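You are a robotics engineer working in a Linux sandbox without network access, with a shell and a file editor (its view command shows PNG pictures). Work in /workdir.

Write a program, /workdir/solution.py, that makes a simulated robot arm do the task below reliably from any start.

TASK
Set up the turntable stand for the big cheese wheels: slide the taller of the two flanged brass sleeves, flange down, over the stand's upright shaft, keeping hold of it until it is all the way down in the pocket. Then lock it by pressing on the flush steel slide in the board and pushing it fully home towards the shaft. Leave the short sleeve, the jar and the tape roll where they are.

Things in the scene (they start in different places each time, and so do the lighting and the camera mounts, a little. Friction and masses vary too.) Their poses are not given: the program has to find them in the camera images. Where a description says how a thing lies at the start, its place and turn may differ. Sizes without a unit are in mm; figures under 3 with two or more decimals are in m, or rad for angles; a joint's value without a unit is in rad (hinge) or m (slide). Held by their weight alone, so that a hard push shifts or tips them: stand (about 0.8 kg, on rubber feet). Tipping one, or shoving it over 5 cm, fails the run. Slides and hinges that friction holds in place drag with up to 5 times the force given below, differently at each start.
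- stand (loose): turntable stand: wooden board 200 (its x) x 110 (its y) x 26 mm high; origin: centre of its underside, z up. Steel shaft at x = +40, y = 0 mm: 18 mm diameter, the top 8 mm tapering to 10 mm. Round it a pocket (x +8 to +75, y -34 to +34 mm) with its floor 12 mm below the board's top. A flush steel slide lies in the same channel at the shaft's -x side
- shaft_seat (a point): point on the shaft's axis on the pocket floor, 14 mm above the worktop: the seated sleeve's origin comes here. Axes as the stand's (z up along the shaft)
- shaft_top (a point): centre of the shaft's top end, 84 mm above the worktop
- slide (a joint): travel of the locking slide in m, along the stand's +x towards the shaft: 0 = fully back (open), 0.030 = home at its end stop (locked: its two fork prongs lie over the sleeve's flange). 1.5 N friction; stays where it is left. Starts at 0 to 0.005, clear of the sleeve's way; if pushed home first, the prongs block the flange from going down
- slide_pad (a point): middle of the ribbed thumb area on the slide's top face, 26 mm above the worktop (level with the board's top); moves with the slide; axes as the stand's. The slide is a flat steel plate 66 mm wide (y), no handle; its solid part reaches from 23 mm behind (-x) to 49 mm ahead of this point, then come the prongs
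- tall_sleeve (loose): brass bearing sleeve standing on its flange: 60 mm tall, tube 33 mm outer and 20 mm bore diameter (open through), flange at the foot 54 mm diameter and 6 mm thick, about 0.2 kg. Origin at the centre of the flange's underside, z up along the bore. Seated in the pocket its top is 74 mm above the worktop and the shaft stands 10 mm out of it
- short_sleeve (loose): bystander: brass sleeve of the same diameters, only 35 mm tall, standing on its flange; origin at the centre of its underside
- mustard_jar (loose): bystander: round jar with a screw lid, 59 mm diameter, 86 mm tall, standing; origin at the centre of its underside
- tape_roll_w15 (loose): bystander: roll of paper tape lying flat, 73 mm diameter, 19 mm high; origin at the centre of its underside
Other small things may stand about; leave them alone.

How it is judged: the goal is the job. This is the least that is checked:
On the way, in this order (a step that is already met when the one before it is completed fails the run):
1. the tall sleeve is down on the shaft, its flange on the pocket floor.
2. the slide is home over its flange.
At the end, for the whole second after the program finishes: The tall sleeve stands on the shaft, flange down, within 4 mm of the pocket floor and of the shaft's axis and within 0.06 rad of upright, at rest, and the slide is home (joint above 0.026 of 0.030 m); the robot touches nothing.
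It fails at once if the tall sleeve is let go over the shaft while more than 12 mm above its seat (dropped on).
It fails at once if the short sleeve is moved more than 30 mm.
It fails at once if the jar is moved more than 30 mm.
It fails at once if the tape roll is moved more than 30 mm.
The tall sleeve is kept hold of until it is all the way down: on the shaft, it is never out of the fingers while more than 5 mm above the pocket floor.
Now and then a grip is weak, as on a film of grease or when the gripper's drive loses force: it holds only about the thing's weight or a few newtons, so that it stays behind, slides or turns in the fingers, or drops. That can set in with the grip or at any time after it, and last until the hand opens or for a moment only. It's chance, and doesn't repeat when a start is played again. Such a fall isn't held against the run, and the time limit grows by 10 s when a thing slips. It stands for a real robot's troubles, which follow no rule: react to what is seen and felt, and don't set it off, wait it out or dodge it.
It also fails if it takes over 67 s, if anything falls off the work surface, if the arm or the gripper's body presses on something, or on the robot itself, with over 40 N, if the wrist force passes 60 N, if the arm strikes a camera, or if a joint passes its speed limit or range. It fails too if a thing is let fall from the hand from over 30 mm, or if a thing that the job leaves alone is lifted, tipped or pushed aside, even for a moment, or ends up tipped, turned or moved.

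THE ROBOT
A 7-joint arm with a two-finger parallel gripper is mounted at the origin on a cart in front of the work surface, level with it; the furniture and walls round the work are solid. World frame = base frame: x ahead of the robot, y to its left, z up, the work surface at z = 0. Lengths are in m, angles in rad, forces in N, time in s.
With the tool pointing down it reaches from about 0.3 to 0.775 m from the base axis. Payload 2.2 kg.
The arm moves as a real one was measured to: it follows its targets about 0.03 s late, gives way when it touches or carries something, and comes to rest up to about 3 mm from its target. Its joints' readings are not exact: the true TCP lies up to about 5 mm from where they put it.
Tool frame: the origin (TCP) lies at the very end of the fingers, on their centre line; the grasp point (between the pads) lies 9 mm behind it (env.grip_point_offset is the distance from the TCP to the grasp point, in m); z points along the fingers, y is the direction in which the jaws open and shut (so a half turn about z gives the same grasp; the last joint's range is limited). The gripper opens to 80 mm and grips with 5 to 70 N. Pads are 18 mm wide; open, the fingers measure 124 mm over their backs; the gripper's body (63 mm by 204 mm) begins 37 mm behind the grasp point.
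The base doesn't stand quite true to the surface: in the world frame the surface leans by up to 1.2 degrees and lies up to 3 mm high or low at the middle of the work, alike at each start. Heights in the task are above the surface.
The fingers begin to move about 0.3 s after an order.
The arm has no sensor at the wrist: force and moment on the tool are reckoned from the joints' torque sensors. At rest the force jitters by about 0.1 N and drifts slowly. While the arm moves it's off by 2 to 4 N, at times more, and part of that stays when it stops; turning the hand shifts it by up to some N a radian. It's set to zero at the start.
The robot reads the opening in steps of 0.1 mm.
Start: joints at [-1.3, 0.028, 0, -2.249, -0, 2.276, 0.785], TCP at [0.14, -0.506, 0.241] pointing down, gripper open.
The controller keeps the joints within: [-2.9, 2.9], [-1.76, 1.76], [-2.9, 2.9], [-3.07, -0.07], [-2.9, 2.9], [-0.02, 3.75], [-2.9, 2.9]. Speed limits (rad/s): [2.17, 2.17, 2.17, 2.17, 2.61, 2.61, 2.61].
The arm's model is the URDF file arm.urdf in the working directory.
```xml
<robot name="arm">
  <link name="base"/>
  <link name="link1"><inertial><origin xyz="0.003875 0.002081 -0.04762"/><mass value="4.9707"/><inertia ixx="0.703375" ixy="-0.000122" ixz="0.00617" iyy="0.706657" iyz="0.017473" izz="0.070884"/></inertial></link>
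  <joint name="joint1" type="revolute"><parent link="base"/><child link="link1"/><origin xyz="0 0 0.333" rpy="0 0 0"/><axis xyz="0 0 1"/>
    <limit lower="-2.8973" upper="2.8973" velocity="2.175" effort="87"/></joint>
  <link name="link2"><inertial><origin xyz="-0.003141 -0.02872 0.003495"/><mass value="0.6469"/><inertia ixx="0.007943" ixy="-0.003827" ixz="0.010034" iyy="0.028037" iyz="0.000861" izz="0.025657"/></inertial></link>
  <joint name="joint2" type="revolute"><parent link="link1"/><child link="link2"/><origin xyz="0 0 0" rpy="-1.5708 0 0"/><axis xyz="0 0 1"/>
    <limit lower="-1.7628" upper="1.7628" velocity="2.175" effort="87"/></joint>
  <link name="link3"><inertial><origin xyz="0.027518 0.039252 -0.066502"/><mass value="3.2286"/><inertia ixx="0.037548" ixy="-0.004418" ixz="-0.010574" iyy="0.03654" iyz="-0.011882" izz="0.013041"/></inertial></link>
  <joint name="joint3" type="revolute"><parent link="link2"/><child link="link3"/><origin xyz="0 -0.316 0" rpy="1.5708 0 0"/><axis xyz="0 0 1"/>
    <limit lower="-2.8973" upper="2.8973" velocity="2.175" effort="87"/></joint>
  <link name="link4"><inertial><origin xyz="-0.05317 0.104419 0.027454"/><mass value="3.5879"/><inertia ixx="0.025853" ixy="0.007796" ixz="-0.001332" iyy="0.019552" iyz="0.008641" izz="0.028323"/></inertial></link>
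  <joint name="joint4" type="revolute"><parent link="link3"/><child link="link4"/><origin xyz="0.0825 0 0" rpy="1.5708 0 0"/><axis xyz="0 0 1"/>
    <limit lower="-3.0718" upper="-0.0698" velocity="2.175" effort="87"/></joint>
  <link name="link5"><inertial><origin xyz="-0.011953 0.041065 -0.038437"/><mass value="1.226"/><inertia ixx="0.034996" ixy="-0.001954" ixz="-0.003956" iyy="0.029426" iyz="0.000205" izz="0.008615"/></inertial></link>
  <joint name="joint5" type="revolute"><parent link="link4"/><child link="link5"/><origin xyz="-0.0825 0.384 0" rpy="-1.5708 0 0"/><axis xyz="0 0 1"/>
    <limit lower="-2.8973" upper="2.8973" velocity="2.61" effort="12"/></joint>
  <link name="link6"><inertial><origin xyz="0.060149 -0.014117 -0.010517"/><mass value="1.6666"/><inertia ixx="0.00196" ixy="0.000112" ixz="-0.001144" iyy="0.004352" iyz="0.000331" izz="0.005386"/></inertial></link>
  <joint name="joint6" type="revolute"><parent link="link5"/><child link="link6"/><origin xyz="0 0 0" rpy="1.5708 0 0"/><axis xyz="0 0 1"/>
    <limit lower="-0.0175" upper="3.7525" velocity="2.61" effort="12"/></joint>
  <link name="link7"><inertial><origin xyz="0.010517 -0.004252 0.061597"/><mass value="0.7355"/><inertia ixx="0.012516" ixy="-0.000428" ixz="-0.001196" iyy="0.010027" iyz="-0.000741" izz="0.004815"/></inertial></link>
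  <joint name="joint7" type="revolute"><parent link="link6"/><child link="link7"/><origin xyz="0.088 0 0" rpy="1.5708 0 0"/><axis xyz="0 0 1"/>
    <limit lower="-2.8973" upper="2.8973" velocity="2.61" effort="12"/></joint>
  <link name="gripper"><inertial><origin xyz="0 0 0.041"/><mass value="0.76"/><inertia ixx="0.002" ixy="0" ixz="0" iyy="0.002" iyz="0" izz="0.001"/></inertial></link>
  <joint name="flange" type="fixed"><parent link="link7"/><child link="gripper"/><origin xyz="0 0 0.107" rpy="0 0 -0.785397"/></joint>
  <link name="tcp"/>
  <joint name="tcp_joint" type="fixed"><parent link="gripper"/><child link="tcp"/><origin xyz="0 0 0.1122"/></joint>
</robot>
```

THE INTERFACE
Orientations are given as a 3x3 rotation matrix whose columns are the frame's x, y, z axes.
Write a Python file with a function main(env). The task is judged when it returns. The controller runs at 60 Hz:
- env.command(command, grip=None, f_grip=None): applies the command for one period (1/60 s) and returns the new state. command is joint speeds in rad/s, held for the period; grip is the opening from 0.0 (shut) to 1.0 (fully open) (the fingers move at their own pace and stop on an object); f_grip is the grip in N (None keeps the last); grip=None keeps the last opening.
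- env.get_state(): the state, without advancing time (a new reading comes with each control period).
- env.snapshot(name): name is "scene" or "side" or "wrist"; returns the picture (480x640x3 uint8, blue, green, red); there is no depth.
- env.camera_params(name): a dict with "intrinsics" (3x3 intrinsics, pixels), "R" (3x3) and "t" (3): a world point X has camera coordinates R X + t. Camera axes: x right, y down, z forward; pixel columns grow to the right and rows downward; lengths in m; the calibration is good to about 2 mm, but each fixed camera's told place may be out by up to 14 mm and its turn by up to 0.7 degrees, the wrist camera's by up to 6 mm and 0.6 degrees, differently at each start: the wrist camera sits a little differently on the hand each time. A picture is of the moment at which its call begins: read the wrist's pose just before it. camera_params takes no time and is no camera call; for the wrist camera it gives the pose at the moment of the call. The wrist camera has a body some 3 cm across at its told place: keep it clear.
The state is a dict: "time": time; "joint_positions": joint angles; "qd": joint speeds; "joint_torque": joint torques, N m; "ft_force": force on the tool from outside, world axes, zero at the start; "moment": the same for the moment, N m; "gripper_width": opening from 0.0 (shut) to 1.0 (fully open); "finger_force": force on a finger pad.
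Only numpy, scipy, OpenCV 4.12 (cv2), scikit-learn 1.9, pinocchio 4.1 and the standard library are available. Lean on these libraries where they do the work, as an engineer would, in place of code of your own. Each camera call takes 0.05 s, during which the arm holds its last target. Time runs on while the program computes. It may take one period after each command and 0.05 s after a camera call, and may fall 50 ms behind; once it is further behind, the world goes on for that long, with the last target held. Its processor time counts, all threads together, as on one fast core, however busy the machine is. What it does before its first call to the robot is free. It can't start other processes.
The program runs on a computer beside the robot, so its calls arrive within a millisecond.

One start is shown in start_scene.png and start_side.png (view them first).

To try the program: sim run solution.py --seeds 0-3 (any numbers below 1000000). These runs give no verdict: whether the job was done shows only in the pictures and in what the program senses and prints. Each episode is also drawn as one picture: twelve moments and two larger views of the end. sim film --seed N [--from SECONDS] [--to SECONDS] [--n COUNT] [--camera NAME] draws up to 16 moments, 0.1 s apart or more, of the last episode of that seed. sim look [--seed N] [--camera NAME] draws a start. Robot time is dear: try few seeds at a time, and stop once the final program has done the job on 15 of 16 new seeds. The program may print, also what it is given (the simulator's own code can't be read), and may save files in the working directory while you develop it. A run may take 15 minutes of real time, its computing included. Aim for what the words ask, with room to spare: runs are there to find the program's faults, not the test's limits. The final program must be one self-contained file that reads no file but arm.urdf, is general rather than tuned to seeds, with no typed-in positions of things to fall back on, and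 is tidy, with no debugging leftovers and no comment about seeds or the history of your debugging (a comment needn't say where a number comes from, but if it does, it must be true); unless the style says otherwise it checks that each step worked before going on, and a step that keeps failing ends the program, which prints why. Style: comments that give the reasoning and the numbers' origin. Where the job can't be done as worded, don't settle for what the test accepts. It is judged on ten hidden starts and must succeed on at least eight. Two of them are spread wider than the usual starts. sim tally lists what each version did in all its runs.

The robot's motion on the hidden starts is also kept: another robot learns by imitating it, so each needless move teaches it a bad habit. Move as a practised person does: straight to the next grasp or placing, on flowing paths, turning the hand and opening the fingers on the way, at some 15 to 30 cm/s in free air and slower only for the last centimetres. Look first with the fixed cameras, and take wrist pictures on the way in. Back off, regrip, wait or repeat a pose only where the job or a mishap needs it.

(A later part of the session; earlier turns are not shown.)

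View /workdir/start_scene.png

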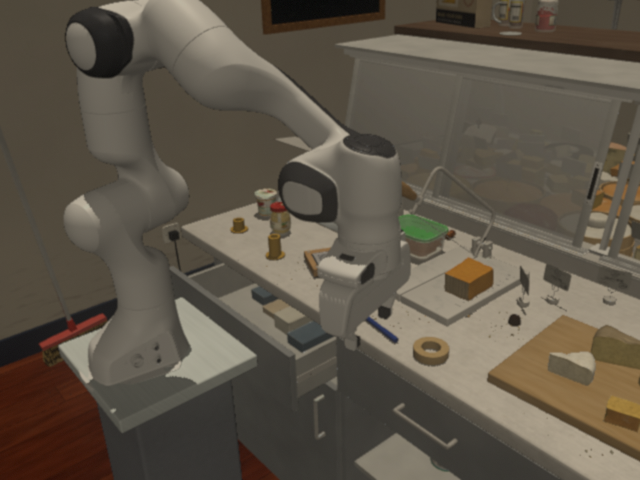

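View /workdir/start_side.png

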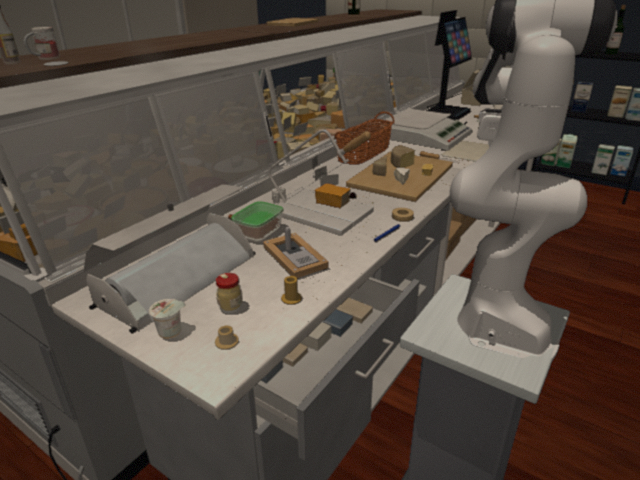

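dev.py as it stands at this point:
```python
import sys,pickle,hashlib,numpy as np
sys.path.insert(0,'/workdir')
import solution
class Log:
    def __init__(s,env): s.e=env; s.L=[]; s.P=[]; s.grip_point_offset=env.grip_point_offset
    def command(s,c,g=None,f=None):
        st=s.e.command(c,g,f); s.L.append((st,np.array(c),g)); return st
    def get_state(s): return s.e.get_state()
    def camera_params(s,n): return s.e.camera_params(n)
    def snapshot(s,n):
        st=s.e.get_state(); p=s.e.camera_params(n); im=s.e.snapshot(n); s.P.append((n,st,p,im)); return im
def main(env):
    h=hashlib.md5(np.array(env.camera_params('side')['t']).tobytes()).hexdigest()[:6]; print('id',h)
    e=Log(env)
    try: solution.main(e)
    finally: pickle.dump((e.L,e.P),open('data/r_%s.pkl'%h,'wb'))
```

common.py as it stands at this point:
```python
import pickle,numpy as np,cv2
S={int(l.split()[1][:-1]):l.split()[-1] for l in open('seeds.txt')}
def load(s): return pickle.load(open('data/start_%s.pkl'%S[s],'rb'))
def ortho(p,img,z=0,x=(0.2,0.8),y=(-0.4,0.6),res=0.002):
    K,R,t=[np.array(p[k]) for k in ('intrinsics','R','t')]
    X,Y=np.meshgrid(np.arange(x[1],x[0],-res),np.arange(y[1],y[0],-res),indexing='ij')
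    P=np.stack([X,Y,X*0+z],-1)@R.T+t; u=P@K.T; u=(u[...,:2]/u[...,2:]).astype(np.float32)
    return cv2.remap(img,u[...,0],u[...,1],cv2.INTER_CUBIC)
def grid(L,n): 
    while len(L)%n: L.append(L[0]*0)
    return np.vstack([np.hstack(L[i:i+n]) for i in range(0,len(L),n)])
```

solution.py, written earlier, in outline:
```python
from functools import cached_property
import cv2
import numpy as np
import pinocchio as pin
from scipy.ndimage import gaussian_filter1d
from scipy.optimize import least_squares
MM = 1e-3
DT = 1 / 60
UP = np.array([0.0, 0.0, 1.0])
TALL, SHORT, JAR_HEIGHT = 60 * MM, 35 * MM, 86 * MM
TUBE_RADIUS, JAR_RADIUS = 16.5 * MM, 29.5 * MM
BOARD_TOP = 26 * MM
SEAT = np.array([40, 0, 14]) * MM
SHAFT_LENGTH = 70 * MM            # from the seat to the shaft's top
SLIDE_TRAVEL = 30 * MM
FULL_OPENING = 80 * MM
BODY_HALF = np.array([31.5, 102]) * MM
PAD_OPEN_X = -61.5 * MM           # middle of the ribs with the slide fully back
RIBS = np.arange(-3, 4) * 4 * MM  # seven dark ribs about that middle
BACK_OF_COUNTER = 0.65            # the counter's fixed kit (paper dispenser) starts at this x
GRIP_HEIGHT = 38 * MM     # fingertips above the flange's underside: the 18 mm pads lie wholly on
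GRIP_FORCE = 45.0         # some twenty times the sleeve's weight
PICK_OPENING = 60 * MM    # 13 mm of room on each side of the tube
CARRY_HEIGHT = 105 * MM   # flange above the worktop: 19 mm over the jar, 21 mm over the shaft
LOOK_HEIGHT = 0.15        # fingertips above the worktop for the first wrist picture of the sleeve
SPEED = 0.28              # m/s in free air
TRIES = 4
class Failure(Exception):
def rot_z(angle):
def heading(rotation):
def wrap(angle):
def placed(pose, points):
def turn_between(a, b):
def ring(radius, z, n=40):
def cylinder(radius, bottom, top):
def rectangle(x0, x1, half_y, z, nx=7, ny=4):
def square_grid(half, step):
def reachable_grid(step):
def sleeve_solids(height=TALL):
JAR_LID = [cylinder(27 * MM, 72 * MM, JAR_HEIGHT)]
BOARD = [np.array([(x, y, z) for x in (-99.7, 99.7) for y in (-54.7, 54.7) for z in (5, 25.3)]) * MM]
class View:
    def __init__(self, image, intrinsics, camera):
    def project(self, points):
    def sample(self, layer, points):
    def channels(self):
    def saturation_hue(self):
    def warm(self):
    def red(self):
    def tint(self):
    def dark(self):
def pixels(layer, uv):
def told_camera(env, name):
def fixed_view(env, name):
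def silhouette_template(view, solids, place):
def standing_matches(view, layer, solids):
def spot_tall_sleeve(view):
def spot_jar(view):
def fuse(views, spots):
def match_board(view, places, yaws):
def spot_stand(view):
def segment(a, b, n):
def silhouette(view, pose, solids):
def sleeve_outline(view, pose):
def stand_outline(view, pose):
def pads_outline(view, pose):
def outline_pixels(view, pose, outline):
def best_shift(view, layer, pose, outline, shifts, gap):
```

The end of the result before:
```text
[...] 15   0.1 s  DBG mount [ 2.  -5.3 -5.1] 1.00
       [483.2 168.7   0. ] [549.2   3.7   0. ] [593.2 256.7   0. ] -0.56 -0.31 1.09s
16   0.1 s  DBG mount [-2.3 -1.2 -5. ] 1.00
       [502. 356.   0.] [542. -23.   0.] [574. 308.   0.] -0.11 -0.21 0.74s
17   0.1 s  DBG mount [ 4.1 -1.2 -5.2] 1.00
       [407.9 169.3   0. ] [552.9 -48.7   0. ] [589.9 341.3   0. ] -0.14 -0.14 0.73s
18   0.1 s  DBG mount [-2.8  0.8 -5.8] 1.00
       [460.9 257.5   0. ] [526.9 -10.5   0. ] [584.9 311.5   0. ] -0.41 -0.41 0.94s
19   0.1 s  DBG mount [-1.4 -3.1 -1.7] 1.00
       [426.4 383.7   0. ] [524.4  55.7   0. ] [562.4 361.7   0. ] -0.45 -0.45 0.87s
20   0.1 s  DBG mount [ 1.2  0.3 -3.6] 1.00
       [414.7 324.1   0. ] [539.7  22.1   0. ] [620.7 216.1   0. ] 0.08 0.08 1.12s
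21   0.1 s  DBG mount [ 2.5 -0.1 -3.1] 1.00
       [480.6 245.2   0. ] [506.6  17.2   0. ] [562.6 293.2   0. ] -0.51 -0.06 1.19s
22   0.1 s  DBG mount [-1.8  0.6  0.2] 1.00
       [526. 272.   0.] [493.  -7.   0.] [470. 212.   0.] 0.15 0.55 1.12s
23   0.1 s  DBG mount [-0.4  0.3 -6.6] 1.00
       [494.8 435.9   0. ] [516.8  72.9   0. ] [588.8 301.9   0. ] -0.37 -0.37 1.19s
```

```bash
cd /workdir; sim run dev.py --seeds 0,5,10
```

```text
seed 0: ran (15.47 s, 0.43 s of it while the program computed)
  peaks (forces smoothed over 0.04 s; joint_speed as a share of its limit): {'wrist_N': 20.33, 'joint_speed': 0.38}
  printed:
    id 43f779
      0.0 s  DBG mount [-2.5  2.1 -3.2] 1.00
      4.4 s  DBG sleeve [488.4 432.6  -4.6] [-7.4  0.1 -4.6] 1.00
      5.1 s  DBG sleeve [488.7 432.   -4.3] [ 0.3 -0.6  0.3] 1.00
      6.2 s  DBG grip 33.5 45.2
      8.2 s  DBG held [-0.1 -0.  38.5] [1.7 0.1] 0.96
      8.2 s  DBG stand [518.4  44.   78.9] [-0.2  0.1] -0.483 0.94
      8.9 s  DBG held [ 0.3 -0.1 37.9] [1.1 0.3] 0.91
      8.9 s  DBG stand [518.5  44.1  79.6] [-0.   0.1] -0.478 0.89
      8.9 s  DBG corr [ 0.3  1.3  0.1  4.  14.   5. ] lag [-0.   1.3]
     10.8 s  DBG down True [ 0.6 -0.6  1.9]
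     10.8 s  DBG held [ 0.  -0.3 37.6] [1.7 0.5] 0.94
     10.8 s  DBG down True [ 0.4 -0.4  2.2]
     12.3 s  DBG touch [-59.2  -0.2  27.4]
     13.2 s  DBG stop True 29.4 drag 1.6
     14.1 s  DBG stand [518.1  42.7  79.4] [-0.5 -0.3] -0.481 0.85
     14.1 s  DBG end 0.031000000000000024 [-0.7  0.7  3. ] 0.81
seed 5: ran (14.52 s, 0.29 s of it while the program computed)
  peaks (forces smoothed over 0.04 s; joint_speed as a share of its limit): {'wrist_N': 19.43, 'joint_speed': 0.35}
  printed:
    id e1480c
      0.0 s  DBG mount [4.3 1.3 1.3] 1.00
      3.5 s  DBG sleeve [429.3 228.   -6.4] [ 0.8  1.1 -6.4] 1.00
      4.2 s  DBG sleeve [429.2 227.5  -5.9] [-0.1 -0.5  0.6] 1.00
      5.3 s  DBG grip 33.3 45.3
      7.0 s  DBG held [ 0.2  0.2 37.1] [ 0.6 -0.1] 0.85
      7.0 s  DBG stand [570.4 -54.1  80.1] [-0.4  0.1] -0.214 0.90
      7.8 s  DBG held [ 0.5  0.  36.9] [ 0.4 -0. ] 0.87
      7.8 s  DBG stand [570.4 -53.8  80. ] [-0.3  0.1] -0.213 0.84
      7.8 s  DBG corr [ 0.   1.1 -0.2 -1.1  5.7  0.8] lag [0.1 0.9]
      9.7 s  DBG down True [ 0.1 -0.   2.1]
      9.7 s  DBG held [-0.1 -0.1 36.7] [1.3 0.1] 0.90
      9.7 s  DBG down True [-0.5  0.1  2.3]
     11.2 s  DBG touch [-59.4  -0.6  28.1]
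     12.3 s  DBG stop True 33.7 drag 5.6
     13.2 s  DBG stand [578.1 -55.3  80.2] [-0.8  0.1] -0.216 0.79
     13.2 s  DBG end 0.03175000000000003 [-0.6 -0.2 -0.9] 0.38
seed 10: ran (15.53 s, 0.43 s of it while the program computed)
  peaks (forces smoothed over 0.04 s; joint_speed as a share of its limit): {'wrist_N': 21.52, 'joint_speed': 0.33}
  printed:
    id 27575a
      0.0 s  DBG mount [-3.1 -3.7  1.2] 1.00
      4.3 s  DBG sleeve [394.3 412.1  -5.2] [-16.9  -7.8  -5.2] 1.00
      5.0 s  DBG sleeve [394.5 411.6  -5.1] [ 0.1 -0.5  0.1] 1.00
      6.1 s  DBG grip 32.1 45.0
      8.3 s  DBG held [-0.   0.1 38.3] [1.1 0.2] 0.81
      8.3 s  DBG stand [542.1 -17.7  79.4] [-0.3  0. ] -0.350 0.63
      9.0 s  DBG held [-0.  -0.  38.7] [0.9 0.4] 0.87
      9.0 s  DBG stand [534.7 -14.8  79.8] [-0.3  0. ] -0.347 0.83
      9.0 s  DBG corr [-7.5  4.1  0.8 -2.7  4.   2.8] lag [-0.1  1.2]
     11.0 s  DBG down True [ 0.6 -0.5  1.8]
     11.0 s  DBG held [-0.3 -0.1 38.4] [1.5 0.5] 0.87
     11.0 s  DBG down True [ 0.3 -0.4  2.1]
     12.5 s  DBG touch [-59.4  -0.4  27.7]
     13.3 s  DBG stop True 26.0 drag 2.4
     14.2 s  DBG stand [534.2 -15.9  79.7] [-0.7 -0.3] -0.348 0.89
     14.2 s  DBG end 0.031000000000000024 [-0.3  0.6  2.4] 0.79
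seed 0 drawn, picture: /workdir/pics/film_39_0.png
seed 5 drawn, picture: /workdir/pics/film_39_5.png
seed 10 drawn, picture: /workdir/pics/film_39_10.png
3 run
```

View /workdir/pics/film_39_5.png

```bash
cd /workdir; cat > show.py <<'E'
from common import *; import sys, pinocchio as pin
np.set_printoptions(precision=1,suppress=True,linewidth=170)
m=pin.buildModelFromUrdf('arm.urdf');d=m.createData()
def fk(q): pin.framesForwardKinematics(m,d,q); return d.oMf[m.getFrameId('tcp')].copy()
def get(a): return pickle.load(open('data/r_%s.pkl'%(S[int(a)] if len(a)<4 else a),'rb'))
if __name__=='__main__':
  L,P=get(sys.argv[1]); t0,t1,k=map(float,sys.argv[2:5]); q=P[0][1]['joint_positions'].copy()
  for i,(st,c,g) in enumerate(L):
    q+=c/60
    if t0<=st['time']<=t1 and i%int(k)==0:
        T=fk(st['joint_positions']); print('%.2f'%st['time'],T.translation*1e3,(T.translation-fk(q).translation)*1e3,st['ft_force'],'w %.1f f %.1f'%(st['gripper_width']*80,st['finger_force']))
  cv2.imwrite('pics/a.png',grid([p[3] for p in P if p[0]=='wrist'][1:],3))
E
python show.py 5 7.7 13.3 4
```

View /workdir/pics/a.png

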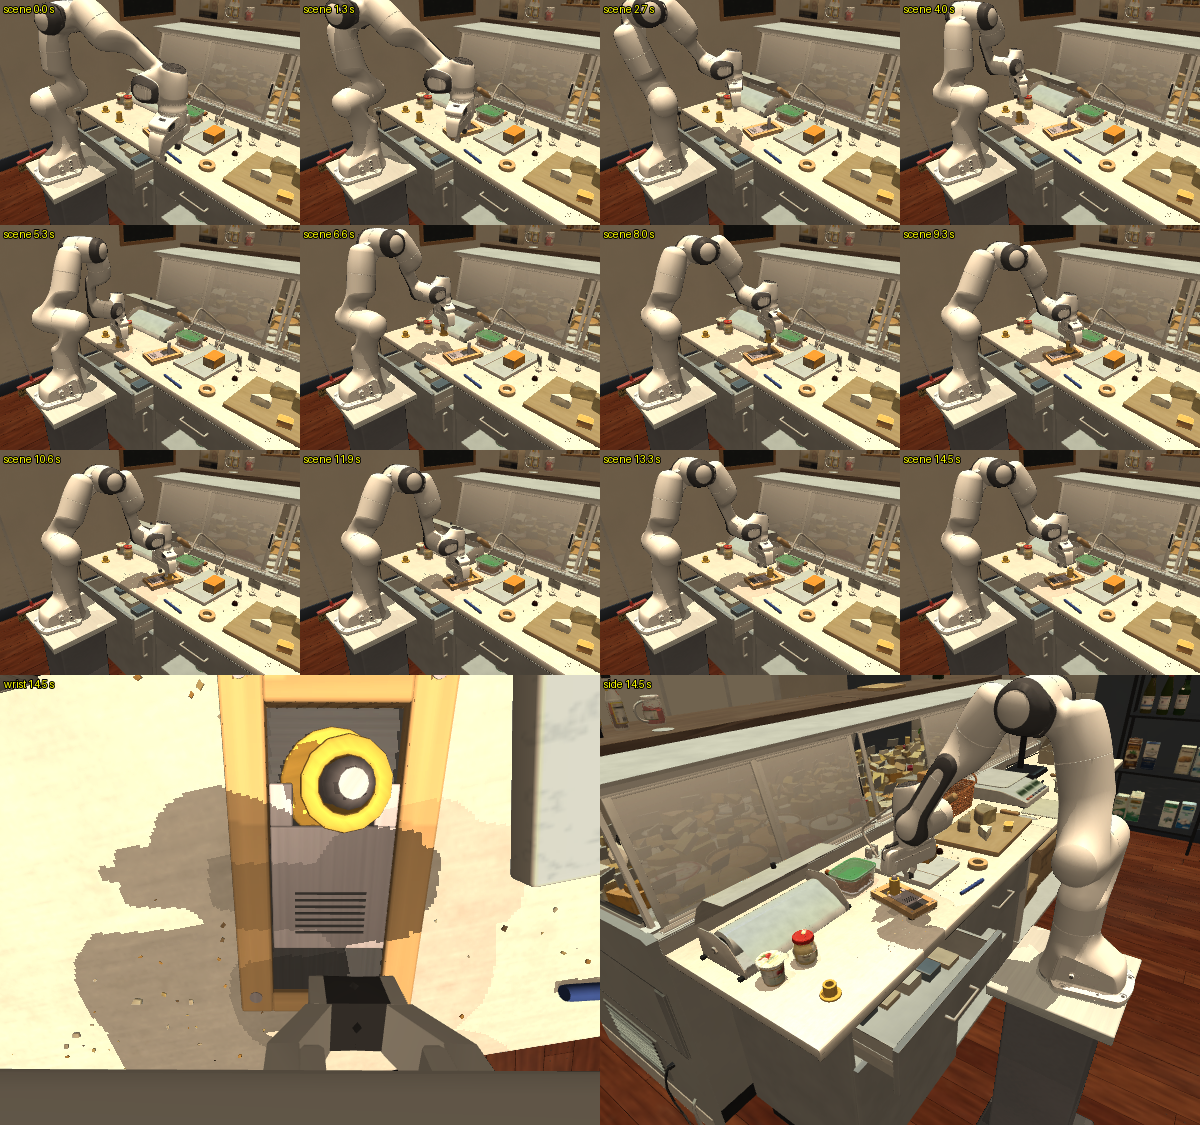

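```text
7.74 [569.4 -54.2 123.4] [-0.1 -0.4 -1.8] [-1.1 -2.2 -2.6] w 33.2 f 45.0
7.86 [569.4 -54.6 123.4] [-0.1 -0.8 -1.7] [-0.9 -2.3 -3.1] w 33.2 f 45.0
7.92 [569.5 -53.8 123.4] [-0.  -0.3 -1.5] [-1.5 -1.9 -2.3] w 33.2 f 45.0
7.99 [569.5 -53.1 123.3] [-0.  -0.  -0.8] [-0.4 -1.5 -2.6] w 33.2 f 45.0
8.06 [569.3 -52.7 122.9] [-0.2  0.   0.1] [-0.4 -1.5 -2. ] w 33.2 f 45.0
8.12 [568.8 -52.5 121.5] [-0.7  0.2  0.4] [-1.6 -0.7 -2.2] w 33.2 f 45.0
8.19 [568.3 -52.5 119.5] [-1.2  0.2 -0. ] [-0.8 -1.7 -1.8] w 33.2 f 45.0
8.26 [568.5 -52.7 117.5] [-1.1 -0.  -0.4] [-0.5 -1.2 -2.9] w 33.2 f 45.0
8.32 [568.7 -52.8 115.7] [-0.8 -0.2 -0.4] [-0.2 -1.7 -1.8] w 33.2 f 45.0
8.39 [568.7 -52.8 114.1] [-0.9 -0.2 -0.4] [ 0.7 -2.2 -2.6] w 33.2 f 45.0
8.46 [568.7 -52.7 112.6] [-0.9 -0.1 -0.2] [-0.3 -0.9 -2.9] w 33.2 f 45.0
8.53 [568.7 -52.7 111.1] [-0.9 -0.  -0.1] [ 0.3 -2.2 -1.7] w 33.2 f 45.0
8.59 [569.  -53.  109.6] [-0.7 -0.4  0.1] [ 0.2 -1.5 -2.1] w 33.2 f 45.0
8.66 [568.9 -53.1 107.8] [-0.8 -0.4 -0. ] [-0.3 -1.8 -1.7] w 33.2 f 45.0
8.72 [568.9 -53.1 106. ] [-0.7 -0.4  0.2] [-0.  -2.2 -2. ] w 33.2 f 45.0
8.79 [569.  -53.  103.9] [-0.7 -0.4  0.9] [-0.8 -2.3 -1.3] w 33.2 f 45.0
8.86 [569. -53. 101.] [-0.7 -0.4  1.9] [-0.2 -3.1 -1.6] w 33.2 f 45.0
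8.93 [568.9 -53.2  96.7] [-0.8 -0.5  2.7] [ 0.1 -2.3 -1.3] w 33.2 f 45.0
8.99 [568.9 -53.4  90.9] [-0.8 -0.7  2.7] [ 0.1 -2.4 -1.4] w 33.2 f 45.0
9.06 [569.  -53.5  84.2] [-0.8 -0.8  2.2] [ 0.5 -2.1 -1.8] w 33.2 f 45.0
9.12 [569.2 -53.6  77.3] [-0.7 -0.9  1.5] [ 1.  -1.4 -1.7] w 33.2 f 45.0
9.19 [569.3 -53.6  70.9] [-0.5 -0.9  1.3] [ 1.9 -3.1 -2.2] w 33.2 f 45.0
9.26 [569.5 -53.7  65.2] [-0.4 -0.9  1. ] [ 0.8 -2.8 -1.7] w 33.2 f 45.0
9.32 [569.6 -53.7  60.2] [-0.3 -1.   0.5] [ 1.1 -3.1 -2. ] w 33.2 f 45.0
9.39 [569.7 -53.7  56.1] [-0.2 -1.  -0.2] [ 0.3 -2.7 -2.6] w 33.2 f 45.0
9.46 [569.8 -53.8  53.3] [-0.2 -1.  -0.6] [ 0.4 -2.8 -2.6] w 33.2 f 45.0
9.53 [569.8 -53.7  51.7] [-0.1 -1.  -0.5] [ 0.7 -3.7 -2.3] w 33.2 f 45.0
9.59 [569.8 -53.7  50.7] [-0.1 -0.9  0.1] [ 0.3 -3.  -1.3] w 33.2 f 45.0
9.66 [569.8 -53.7  49.6] [-0.2 -0.9  0.7] [ 0.9 -2.5 -1.4] w 33.2 f 45.0
9.78 [570.2 -53.4  49.1] [ 0.3 -0.6  1.6] [-0.1 -2.1  2.4] w 33.2 f 45.0
9.84 [570.2 -53.4  49.1] [ 0.3 -0.6  1.5] [ 0.  -1.7  2.3] w 33.2 f 45.0
9.91 [570.2 -53.4  49.1] [ 0.3 -0.6  1.6] [ 0.2 -1.8  2.4] w 33.2 f 45.0
9.97 [570.2 -53.4  49.1] [ 0.3 -0.6  1.5] [ 0.1 -1.7  2.3] w 33.2 f 45.0
10.04 [570.2 -53.4  49.1] [ 0.3 -0.6  1.5] [ 0.1 -1.8  2.4] w 33.2 f 45.0
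10.11 [570.1 -53.2  48.8] [ 0.2 -0.4  1.3] [ 0.6 -1.3  0.2] w 36.6 f 0.0
10.18 [569.8 -53.   48.1] [-0.1 -0.2  0.6] [-0.1 -1.8 -0.3] w 42.4 f 0.0
10.24 [569.7 -52.9  47.8] [ 0.5 -0.2  0.2] [-0.1 -1.5 -0.2] w 47.8 f 0.0
10.31 [569.5 -52.8  47.6] [ 2.7 -0.7  0. ] [ 1.2 -2.2  0.5] w 49.5 f 0.0
10.38 [567.  -52.4  46.7] [ 5.4 -1.3 -0.8] [ 1.4 -2.   0.2] w 49.8 f 0.0
10.44 [560.9 -51.1  45.8] [ 7.4 -1.7 -1.7] [ 0.9 -1.3  0.4] w 49.9 f 0.0
10.51 [551.3 -49.2  45.6] [ 8.5 -2.  -1.9] [ 0.8 -1.  -0.3] w 49.9 f 0.0
10.57 [538.8 -46.7  45.9] [ 8.7 -2.2 -1.4] [ 1.4 -2.8 -0.7] w 48.8 f 0.0
10.64 [524.8 -44.   46.1] [ 8.1 -2.1 -0.2] [-0.6 -1.9  0.6] w 43.8 f 0.0
10.71 [510.4 -40.9  45.2] [ 6.8 -1.8  1. ] [-0.4 -2.   0.8] w 37.6 f 0.0
10.78 [497.3 -38.   42.8] [ 5.  -1.2  1.6] [-1.7 -1.7  1.7] w 31.1 f 0.0
10.84 [486.5 -35.8  39. ] [ 2.9 -0.8  1.6] [-2.4 -1.6  0. ] w 24.5 f 0.0
10.91 [478.9 -34.3  34.8] [ 1.2 -0.6  1. ] [-2.3 -2.2 -0.3] w 17.9 f 0.0
10.97 [474.4 -33.7  31.5] [-0.2 -0.5  1.2] [-1.2 -1.1 -0.3] w 11.3 f 0.0
11.04 [472.9 -33.5  29.2] [-0.6 -0.6  1.8] [-0.6 -2.   0.6] w 4.6 f 0.0
11.11 [472.8 -33.5  26.7] [-0.7 -0.6  1.9] [-0.1 -1.3 -0.2] w 1.1 f 0.0
11.18 [473.1 -33.5  24.2] [-0.4 -0.6  1.2] [-0.3 -1.7 -0.4] w 0.4 f 0.0
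11.24 [473.9 -33.6  23.8] [ 0.4 -0.7  2.4] [ 0.6 -2.5  1.5] w 0.4 f 0.2
11.31 [473.9 -33.6  23.6] [-0.1 -0.6  3.1] [-3.7 -2.4  9.4] w 0.4 f 4.6
11.38 [474.  -33.6  23.6] [-1.4 -0.3  3.7] [-5.2 -2.1  9.9] w 0.4 f 5.0
11.44 [474.8 -33.8  23.6] [-2.9  0.1  4.2] [-5.8 -2.2 11.1] w 0.4 f 5.4
11.51 [477.4 -34.3  23.6] [-3.   0.1  4.6] [-6.7 -2.9 11.7] w 0.4 f 5.9
11.57 [480.8 -35.   23.6] [-2.1 -0.1  5. ] [-6.4 -2.1 12.6] w 0.4 f 6.3
11.64 [484.1 -35.7  23.6] [-1.5 -0.2  5.2] [-6.8 -2.7 14.2] w 0.4 f 6.6
11.71 [486.8 -36.3  23.7] [-1.4 -0.2  5.3] [-6.2 -2.5 14. ] w 0.4 f 6.7
11.78 [489.3 -36.8  23.7] [-1.5 -0.1  5.5] [-7.6 -3.3 13.2] w 0.4 f 6.9
11.84 [491.8 -37.3  23.7] [-1.6 -0.1  5.7] [-6.6 -2.8 13.9] w 0.4 f 7.0
11.91 [494.5 -37.9  23.8] [-1.5 -0.1  5.8] [-5.7 -2.6 13.7] w 0.4 f 7.2
11.97 [497.2 -38.5  23.8] [-1.4 -0.1  5.9] [-6.2 -2.  16.2] w 0.4 f 7.3
12.04 [499.9 -39.   23.8] [-1.3 -0.1  6. ] [-5.9 -2.5 13.3] w 0.4 f 7.3
12.11 [502.  -39.5  23.8] [-1.8  0.   5.9] [-9.2 -1.7 20.2] w 0.4 f 10.5
12.18 [502.9 -39.5  23.9] [-3.5  0.5  5.9] [-10.5  -0.9  16.5] w 0.4 f 8.7
12.24 [505.  -39.7  23.9] [-4.   0.9  5.9] [-9.9 -1.  16.1] w 0.4 f 8.1
12.31 [508.  -40.   23.9] [-3.1  1.   5.9] [-10.   -0.3  15.5] w 0.4 f 7.9
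12.38 [510.2 -40.3  24. ] [-0.9  0.7  5.2] [-7.4 -0.2 14.2] w 0.4 f 7.3
12.44 [510.5 -40.4  24.1] [-0.5  0.6  2.9] [-5.9 -0.9 10.7] w 0.4 f 5.6
12.51 [510.7 -40.4  24.4] [-0.3  0.6 -1.6] [-1.1 -1.6 -0.6] w 0.4 f 0.0
12.57 [512.1 -40.7  26.7] [ 1.1  0.3 -7. ] [-1.  -1.7 -1.7] w 0.4 f 0.0
12.64 [513.6 -40.9  34. ] [ 2.7  0.  -9.6] [ 0.6 -2.5 -2.1] w 0.4 f 0.0
12.71 [514.4 -41.1  46.7] [ 3.6 -0.1 -8.4] [-0.7 -1.9 -2. ] w 0.4 f 0.0
12.78 [514.4 -41.1  61.8] [ 3.6 -0.1 -5. ] [-0.3 -1.9  1.7] w 0.4 f 0.0
12.84 [513.6 -41.   75.7] [ 2.9 -0.1 -2. ] [-0.8 -1.5  0.8] w 0.4 f 0.0
12.91 [512.8 -40.9  86.1] [ 2.1 -0.1 -0.5] [-0.5 -2.3  0.6] w 0.4 f 0.0
12.97 [512.3 -40.9  92.8] [ 1.7 -0.   0. ] [-0.3 -1.6  1. ] w 0.4 f 0.0
13.04 [512.2 -40.9  96.7] [ 1.6 -0.   0.3] [-0.9 -2.2  0.3] w 0.4 f 0.0
13.11 [512.1 -40.9  98.3] [ 1.5 -0.   0.4] [-1.1 -2.2 -0.5] w 0.4 f 0.0
13.18 [512.  -40.9  98.3] [ 1.4 -0.   0.3] [-0.8 -2.6 -0.8] w 0.4 f 0.0
```

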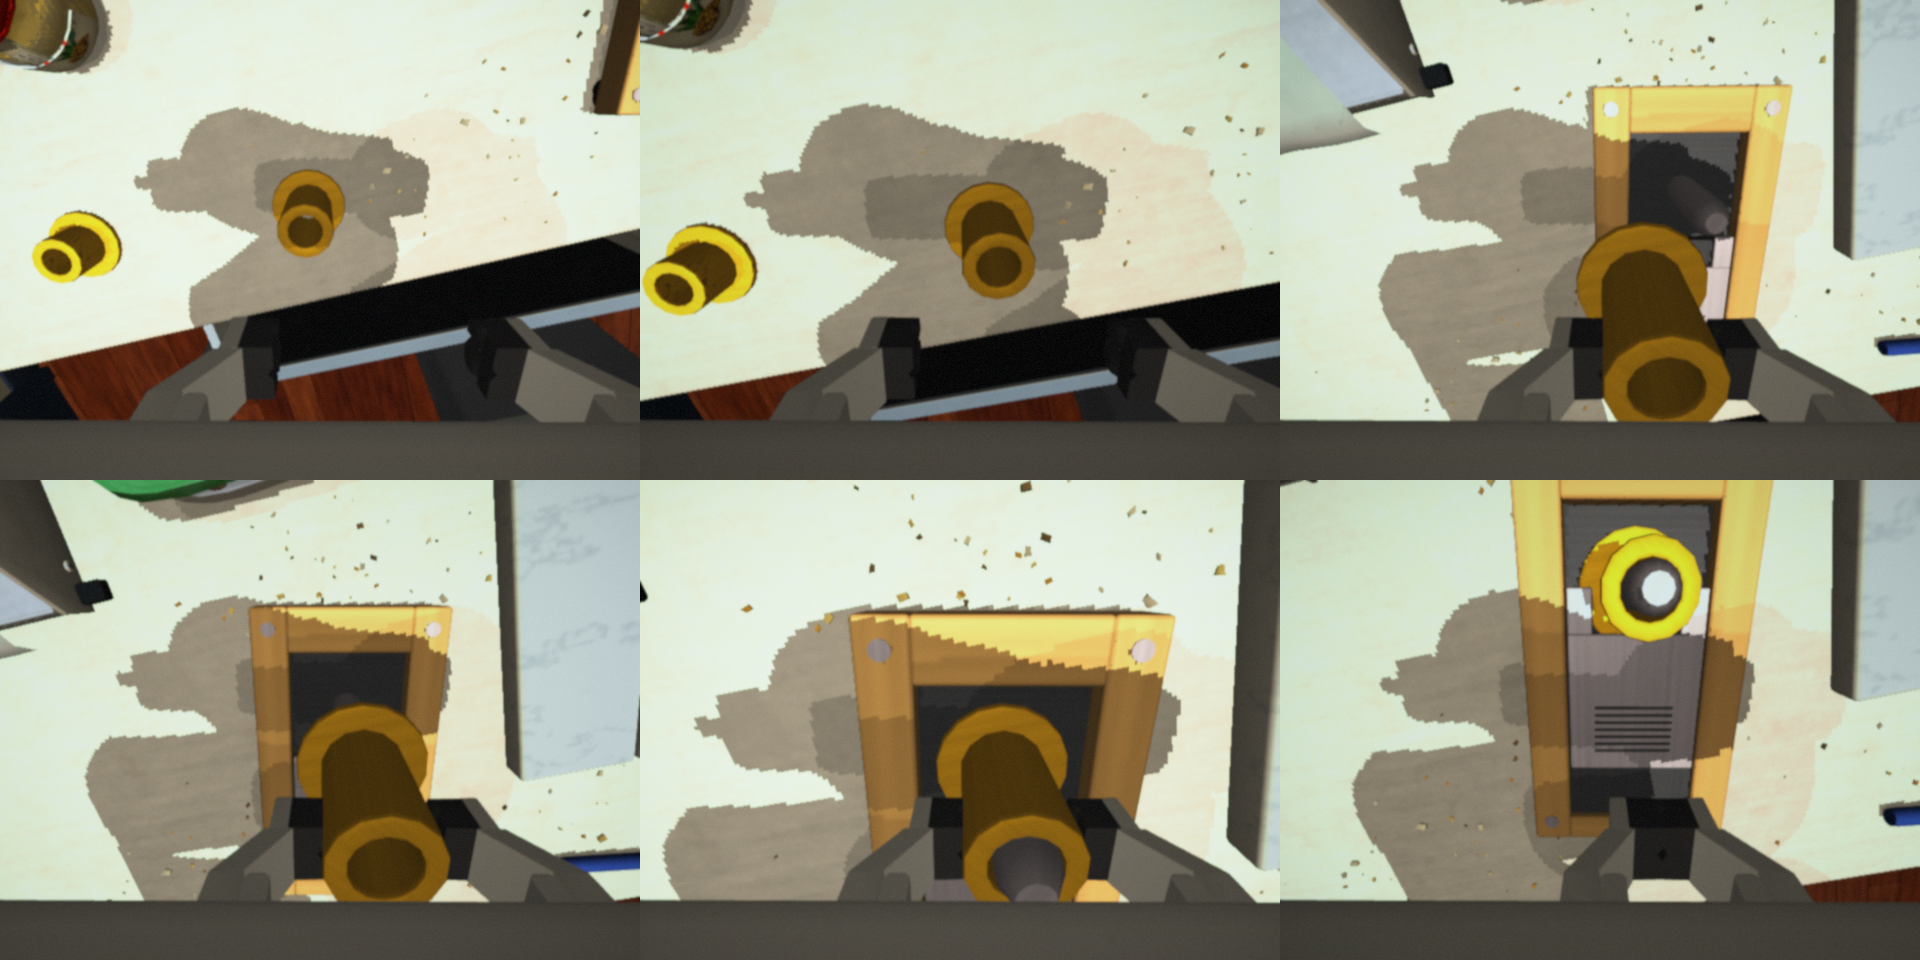

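```bash
cd /workdir; cat > t8.py <<'E'
from show import *; import solution as so, time
MM=1e-3
class E:
    def __init__(s,P): s.P=P; s.i=0
    def get_state(s): return s.P[s.i][1]
    def camera_params(s,n): return s.P[s.i][2]
    def snapshot(s,n): return s.P[s.i][3]
for a in ('0','5','10'):
  L,P=get(a); t=np.array([x[0]['time'] for x in L]); print('gaps',[(round(t[i],2),round(t[i+1]-t[i],3)) for i in np.where(np.diff(t)>.02)[0]])
  e=E(P); j=so.Job(e,m); j.say=lambda s:0; j.calibrate_wrist()
  for rf,rt in ((26.6,16.3),(26.9,16.5),(27,16.7),(27.2,16.7)):
    so.sleeve_solids=lambda h=.06:[so.cylinder(rf*MM,1*MM,5*MM),so.cylinder(rt*MM,6*MM,h-MM)]
    e.i=7; v=j.wrist_view(); j.held=pin.SE3(np.diag([1.,-1,-1]),np.array([0,0,.038])); h=j.see_held_sleeve(v); W=j.arm.frame*h
    y=so.heading(j.arm.frame.rotation); j.stand=pin.SE3(so.rot_z(y),W.translation-so.rot_z(y)@so.SEAT); j.see_stand(v,0,W); a1=j.stand.actInv(W.translation)-so.SEAT
    e.i=6; j.see_stand(j.wrist_view(),0,j.arm.frame*h); a2=j.stand.actInv(W.translation)-so.SEAT
    z=[]
    for e.i in (3,4):
        v=j.wrist_view(); 
        if e.i==3: j.sleeve=pin.SE3(np.eye(3),np.r_[fk([x[0] for x in L if x[0]['finger_force']>20][0]['joint_positions']).translation[:2],0])
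        z.append(j.see_standing_sleeve(v,.02).translation[2]*1e3)
    zg=fk([x[0] for x in L if x[0]['finger_force']>20][0]['joint_positions']).translation[2]-h.translation[2]
    print(rf,rt,h.translation*1e3,np.degrees(h.rotation[:2,2]),a1*1e3,a2*1e3,np.array(z),'%.1f'%(zg*1e3))
E
python t8.py; python show.py 5 3.2 7.8 5
```

```text
gaps [(np.float64(4.43), np.float64(0.067)), (np.float64(5.12), np.float64(0.067)), (np.float64(8.15), np.float64(0.067)), (np.float64(8.9), np.float64(0.067)), (np.float64(10.83), np.float64(0.067))]
26.6 16.3 [-0.4 -0.1 37.6] [2.2 0.2] [-0.3  0.1  1.9] [-0.  -0.6  2.2] [-5.2 -4.6] -3.5
26.9 16.5 [-1.2  0.1 38.9] [2.  0.2] [-1.  -0.1  0.6] [-0.8 -0.8  0.9] [-7.1 -6. ] -4.8
27 16.7 [-1.3  0.1 39.3] [1.5 0.3] [-1.2 -0.2  0.2] [-0.9 -0.8  0.5] [-8.2 -6.9] -5.1
27.2 16.7 [-1.9  0.3 40.2] [1.9 0.2] [-1.8 -0.3 -0.7] [-1.5 -1.  -0.5] [-8.9 -7.3] -6.1
gaps [(np.float64(3.52), np.float64(0.067)), (np.float64(4.21), np.float64(0.067)), (np.float64(7.02), np.float64(0.067)), (np.float64(7.78), np.float64(0.067)), (np.float64(9.69), np.float64(0.067))]
26.6 16.3 [-0.4 -0.  36.7] [1.5 0.1] [-0.3  0.2  1.7] [-0.7  0.   2.3] [-6.8 -6. ] -4.2
26.9 16.5 [-1.   0.2 37.6] [1.3 0.1] [-0.9  0.   0.9] [-1.3 -0.2  1.3] [-8.9 -7.5] -5.0
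27 16.7 [-1.2  0.3 38.4] [0.8 0.2] [-1.2 -0.1  0.1] [-1.6 -0.2  0.6] [-10.1  -8.5] -5.8
27.2 16.7 [-1.6  0.4 38.5] [1.1 0.1] [-1.5 -0.2 -0. ] [-1.9 -0.4  0.5] [-10.9  -9. ] -5.9
gaps [(np.float64(4.3), np.float64(0.067)), (np.float64(4.98), np.float64(0.067)), (np.float64(8.28), np.float64(0.067)), (np.float64(9.03), np.float64(0.067)), (np.float64(10.98), np.float64(0.067))]
26.6 16.3 [-0.6  0.  38.3] [2.  0.2] [-0.1 -0.1  2. ] [-0.  -0.6  2.3] [-5.8 -5.3] -4.9
26.9 16.5 [-1.3  0.2 39.2] [1.7 0.2] [-0.7 -0.2  1. ] [-0.7 -0.7  1.3] [-7.7 -6.8] -5.8
27 16.7 [-1.5  0.2 39.9] [1.1 0.2] [-1.  -0.3  0.3] [-0.9 -0.8  0.6] [-8.8 -7.7] -6.5
27.2 16.7 [-1.9  0.3 40.1] [1.5 0.2] [-1.3 -0.4  0.1] [-1.2 -0.8  0.4] [-9.5 -8.2] -6.7
3.21 [402.2 120.2 163.2] [-3.2 -6.4  1.6] [ 0.7 -1.9  0.5] w 60.0 f 0.0
3.29 [407.8 142.9 160.5] [-3.2 -6.6  1.6] [-1.1 -2.   1.3] w 60.0 f 0.0
3.38 [413.3 165.7 157.8] [-3.  -6.1  1.5] [-0.8 -2.5 -0.4] w 60.0 f 0.0
3.46 [418.5 187.4 155.2] [-2.3 -4.3  1.1] [-0.6 -1.4 -0.6] w 60.0 f 0.0
3.59 [423.9 211.2 151.4] [-0.5  3.8 -0.8] [-0.9  0.1 -0.3] w 60.0 f 0.0
3.67 [425.8 214.8 151.1] [-0.8 -3.5  0.4] [-0.4 -2.9 -0.2] w 60.0 f 0.0
3.76 [427.8 221.6 150.8] [-0.2 -2.9  2.3] [-1.3 -3.   0.6] w 60.0 f 0.0
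3.84 [427.9 228.1 147.5] [-0.8  1.1  3. ] [-1.3 -1.2  1.1] w 60.0 f 0.0
3.92 [427.9 229.3 141.7] [-1.1  1.6  3.6] [-1.3 -1.4 -0.4] w 60.0 f 0.0
4.01 [429.2 227.6 134.1] [ 0.  -0.3  5.2] [ 0.4 -2.3  1.1] w 60.0 f 0.0
4.09 [429.4 226.9 123.5] [ 0.2 -1.1  6.1] [-0.5 -2.3  1.6] w 60.0 f 0.0
4.17 [428.8 227.7 109.8] [-0.5 -0.3  6. ] [-0.8 -2.   1.7] w 60.0 f 0.0
4.31 [428.4 227.8  90.5] [-0.8 -0.2  1.2] [-0.5 -2.   0.2] w 60.0 f 0.0
4.39 [428.8 227.2  82.5] [-0.5 -0.7  7.4] [-0.3 -2.4  2.7] w 60.0 f 0.0
4.47 [428.2 226.8  69. ] [-1.  -0.9  6.9] [-0.2 -1.6  0.8] w 60.0 f 0.0
4.56 [427.9 227.   53.5] [-1.2 -0.6  2.5] [-0.6 -2.3 -0.7] w 60.0 f 0.0
4.64 [428.5 227.1  42.4] [-0.7 -0.5 -0.1] [-0.6 -1.8 -0.8] w 60.0 f 0.0
4.72 [429.1 227.1  36.8] [-0.1 -0.4  0. ] [-0.2 -2.5 -0.4] w 60.0 f 0.0
4.81 [429.3 227.2  34.3] [ 0.1 -0.3  0.8] [-0.1 -2.1  0.1] w 60.0 f 0.0
4.89 [429.2 227.3  33. ] [ 0.  -0.3  0.6] [-1.1 -2.  -0.7] w 60.0 f 0.0
4.97 [429.2 227.2  32.4] [ 0.1 -0.3  0.3] [-1.3 -1.5  0.1] w 60.0 f 0.0
5.06 [429.5 227.2  32.5] [ 0.3 -0.4  0.4] [-0.6 -0.9  0.7] w 55.2 f 0.0
5.14 [429.6 227.2  32.6] [ 0.4 -0.3  0.4] [-0.6 -1.   0.6] w 47.7 f 0.0
5.22 [429.6 227.2  32.6] [ 0.4 -0.3  0.4] [-0.8 -1.1  1. ] w 39.5 f 0.0
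5.31 [429.5 227.3  32.6] [ 0.4 -0.2  0.4] [-0.1 -1.5  0.2] w 33.2 f 45.0
5.39 [429.6 227.3  32.6] [ 0.4 -0.2 -0.5] [-0.5 -1.3  0.4] w 33.2 f 45.0
5.47 [429.8 227.5  33. ] [ 0.6 -0.1 -4.5] [-0.2 -2.3 -3.8] w 33.2 f 45.0
5.56 [430.7 227.9  37.7] [ 1.5  0.3 -9.5] [ 0.2 -2.  -5.2] w 33.2 f 45.0
5.64 [431.8 228.2  50.9] [  2.7   0.7 -11.2] [-0.2 -1.6 -4.4] w 33.2 f 45.0
5.72 [432.3 228.4  71.1] [ 3.1  0.8 -9.4] [ 0.2 -0.5 -2.7] w 33.2 f 45.0
5.81 [431.9 228.2  93.3] [ 2.5  1.2 -6.3] [-0.2 -2.5 -1.2] w 33.2 f 45.0
5.89 [431.7 227.  112.6] [ 0.8  2.6 -3.5] [-0.3 -1.  -2. ] w 33.2 f 45.0
5.97 [433.2 222.8 126.6] [-1.   4.6 -1.4] [-0.3 -0.5 -1.1] w 33.2 f 45.0
6.06 [437.2 213.7 134.3] [-2.7  6.1 -0.2] [ 0.3 -1.2 -1.4] w 33.2 f 45.0
6.14 [444.3 199.1 136.5] [-3.6  6.3  0. ] [-0.9 -0.6 -1.9] w 33.2 f 45.0
6.22 [453.6 180.3 136.3] [-4.1  5.7 -0.3] [-1.5 -0.9 -2. ] w 33.2 f 45.0
6.31 [464.4 159.4 135.7] [-4.2  5.  -0.8] [-1.1 -1.3 -2.7] w 33.2 f 45.0
6.39 [475.7 138.3 135.6] [-3.9  4.5 -0.9] [-1.3 -0.1 -3.6] w 33.2 f 45.0
6.47 [486.8 117.7 135.8] [-3.8  4.4 -0.8] [ 0.7 -2.1 -2.2] w 33.2 f 45.0
6.56 [497.6  97.5 135.9] [-4.1  4.8 -0.6] [-0.9 -1.8 -2.4] w 33.2 f 45.0
6.64 [508.4  77.1 135.9] [-4.4  4.9 -0.7] [ 0.1 -1.7 -2.1] w 33.2 f 45.0
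6.72 [519.4  56.5 135.8] [-4.5  4.8 -0.8] [-1.  -2.5 -1.4] w 33.2 f 45.0
6.81 [530.4  35.8 135.7] [-4.5  4.7 -0.9] [-1.  -1.1 -0.8] w 33.2 f 45.0
6.89 [541.3  15.4 135.7] [-4.6  4.6 -0.9] [-1.2 -1.2 -2.7] w 33.2 f 45.0
6.97 [551.9  -4.6 135.7] [-4.   3.4 -0.9] [-1.4 -2.2 -3.4] w 33.2 f 45.0
7.11 [563.8 -27.6 135.1] [-0.5 -4.1 -1.4] [ 0.6 -3.7 -3.2] w 33.2 f 45.0
7.19 [567.3 -31.8 135.1] [-2.9  3.2 -1.2] [-1.1 -0.2 -2.4] w 33.2 f 45.0
7.28 [572.  -39.2 135.2] [-1.3  3.6  0.1] [-0.6 -2.2 -1.7] w 33.2 f 45.0
7.36 [574.2 -48.5 133.4] [ 0.4 -1.   0.4] [ 0.7 -2.3 -2.1] w 33.2 f 45.0
7.44 [573.3 -52.9 130.3] [ 0.8 -2.8 -0. ] [-1.1 -3.  -2.3] w 33.2 f 45.0
7.53 [572.1 -52.5 127.5] [ 1.  -0.6 -0.3] [-0.4 -1.7 -2.2] w 33.2 f 45.0
7.61 [570.5 -51.8 124.9] [ 0.4  1.4 -1.2] [-0.9 -1.4 -2.9] w 33.2 f 45.0
7.69 [569.5 -53.1 123.5] [-0.1  0.5 -1.8] [-1.5 -2.6 -2.7] w 33.2 f 45.0
7.78 [569.4 -54.6 123.4] [-0.1 -0.9 -1.7] [-0.8 -2.  -2.3] w 33.2 f 45.0
```

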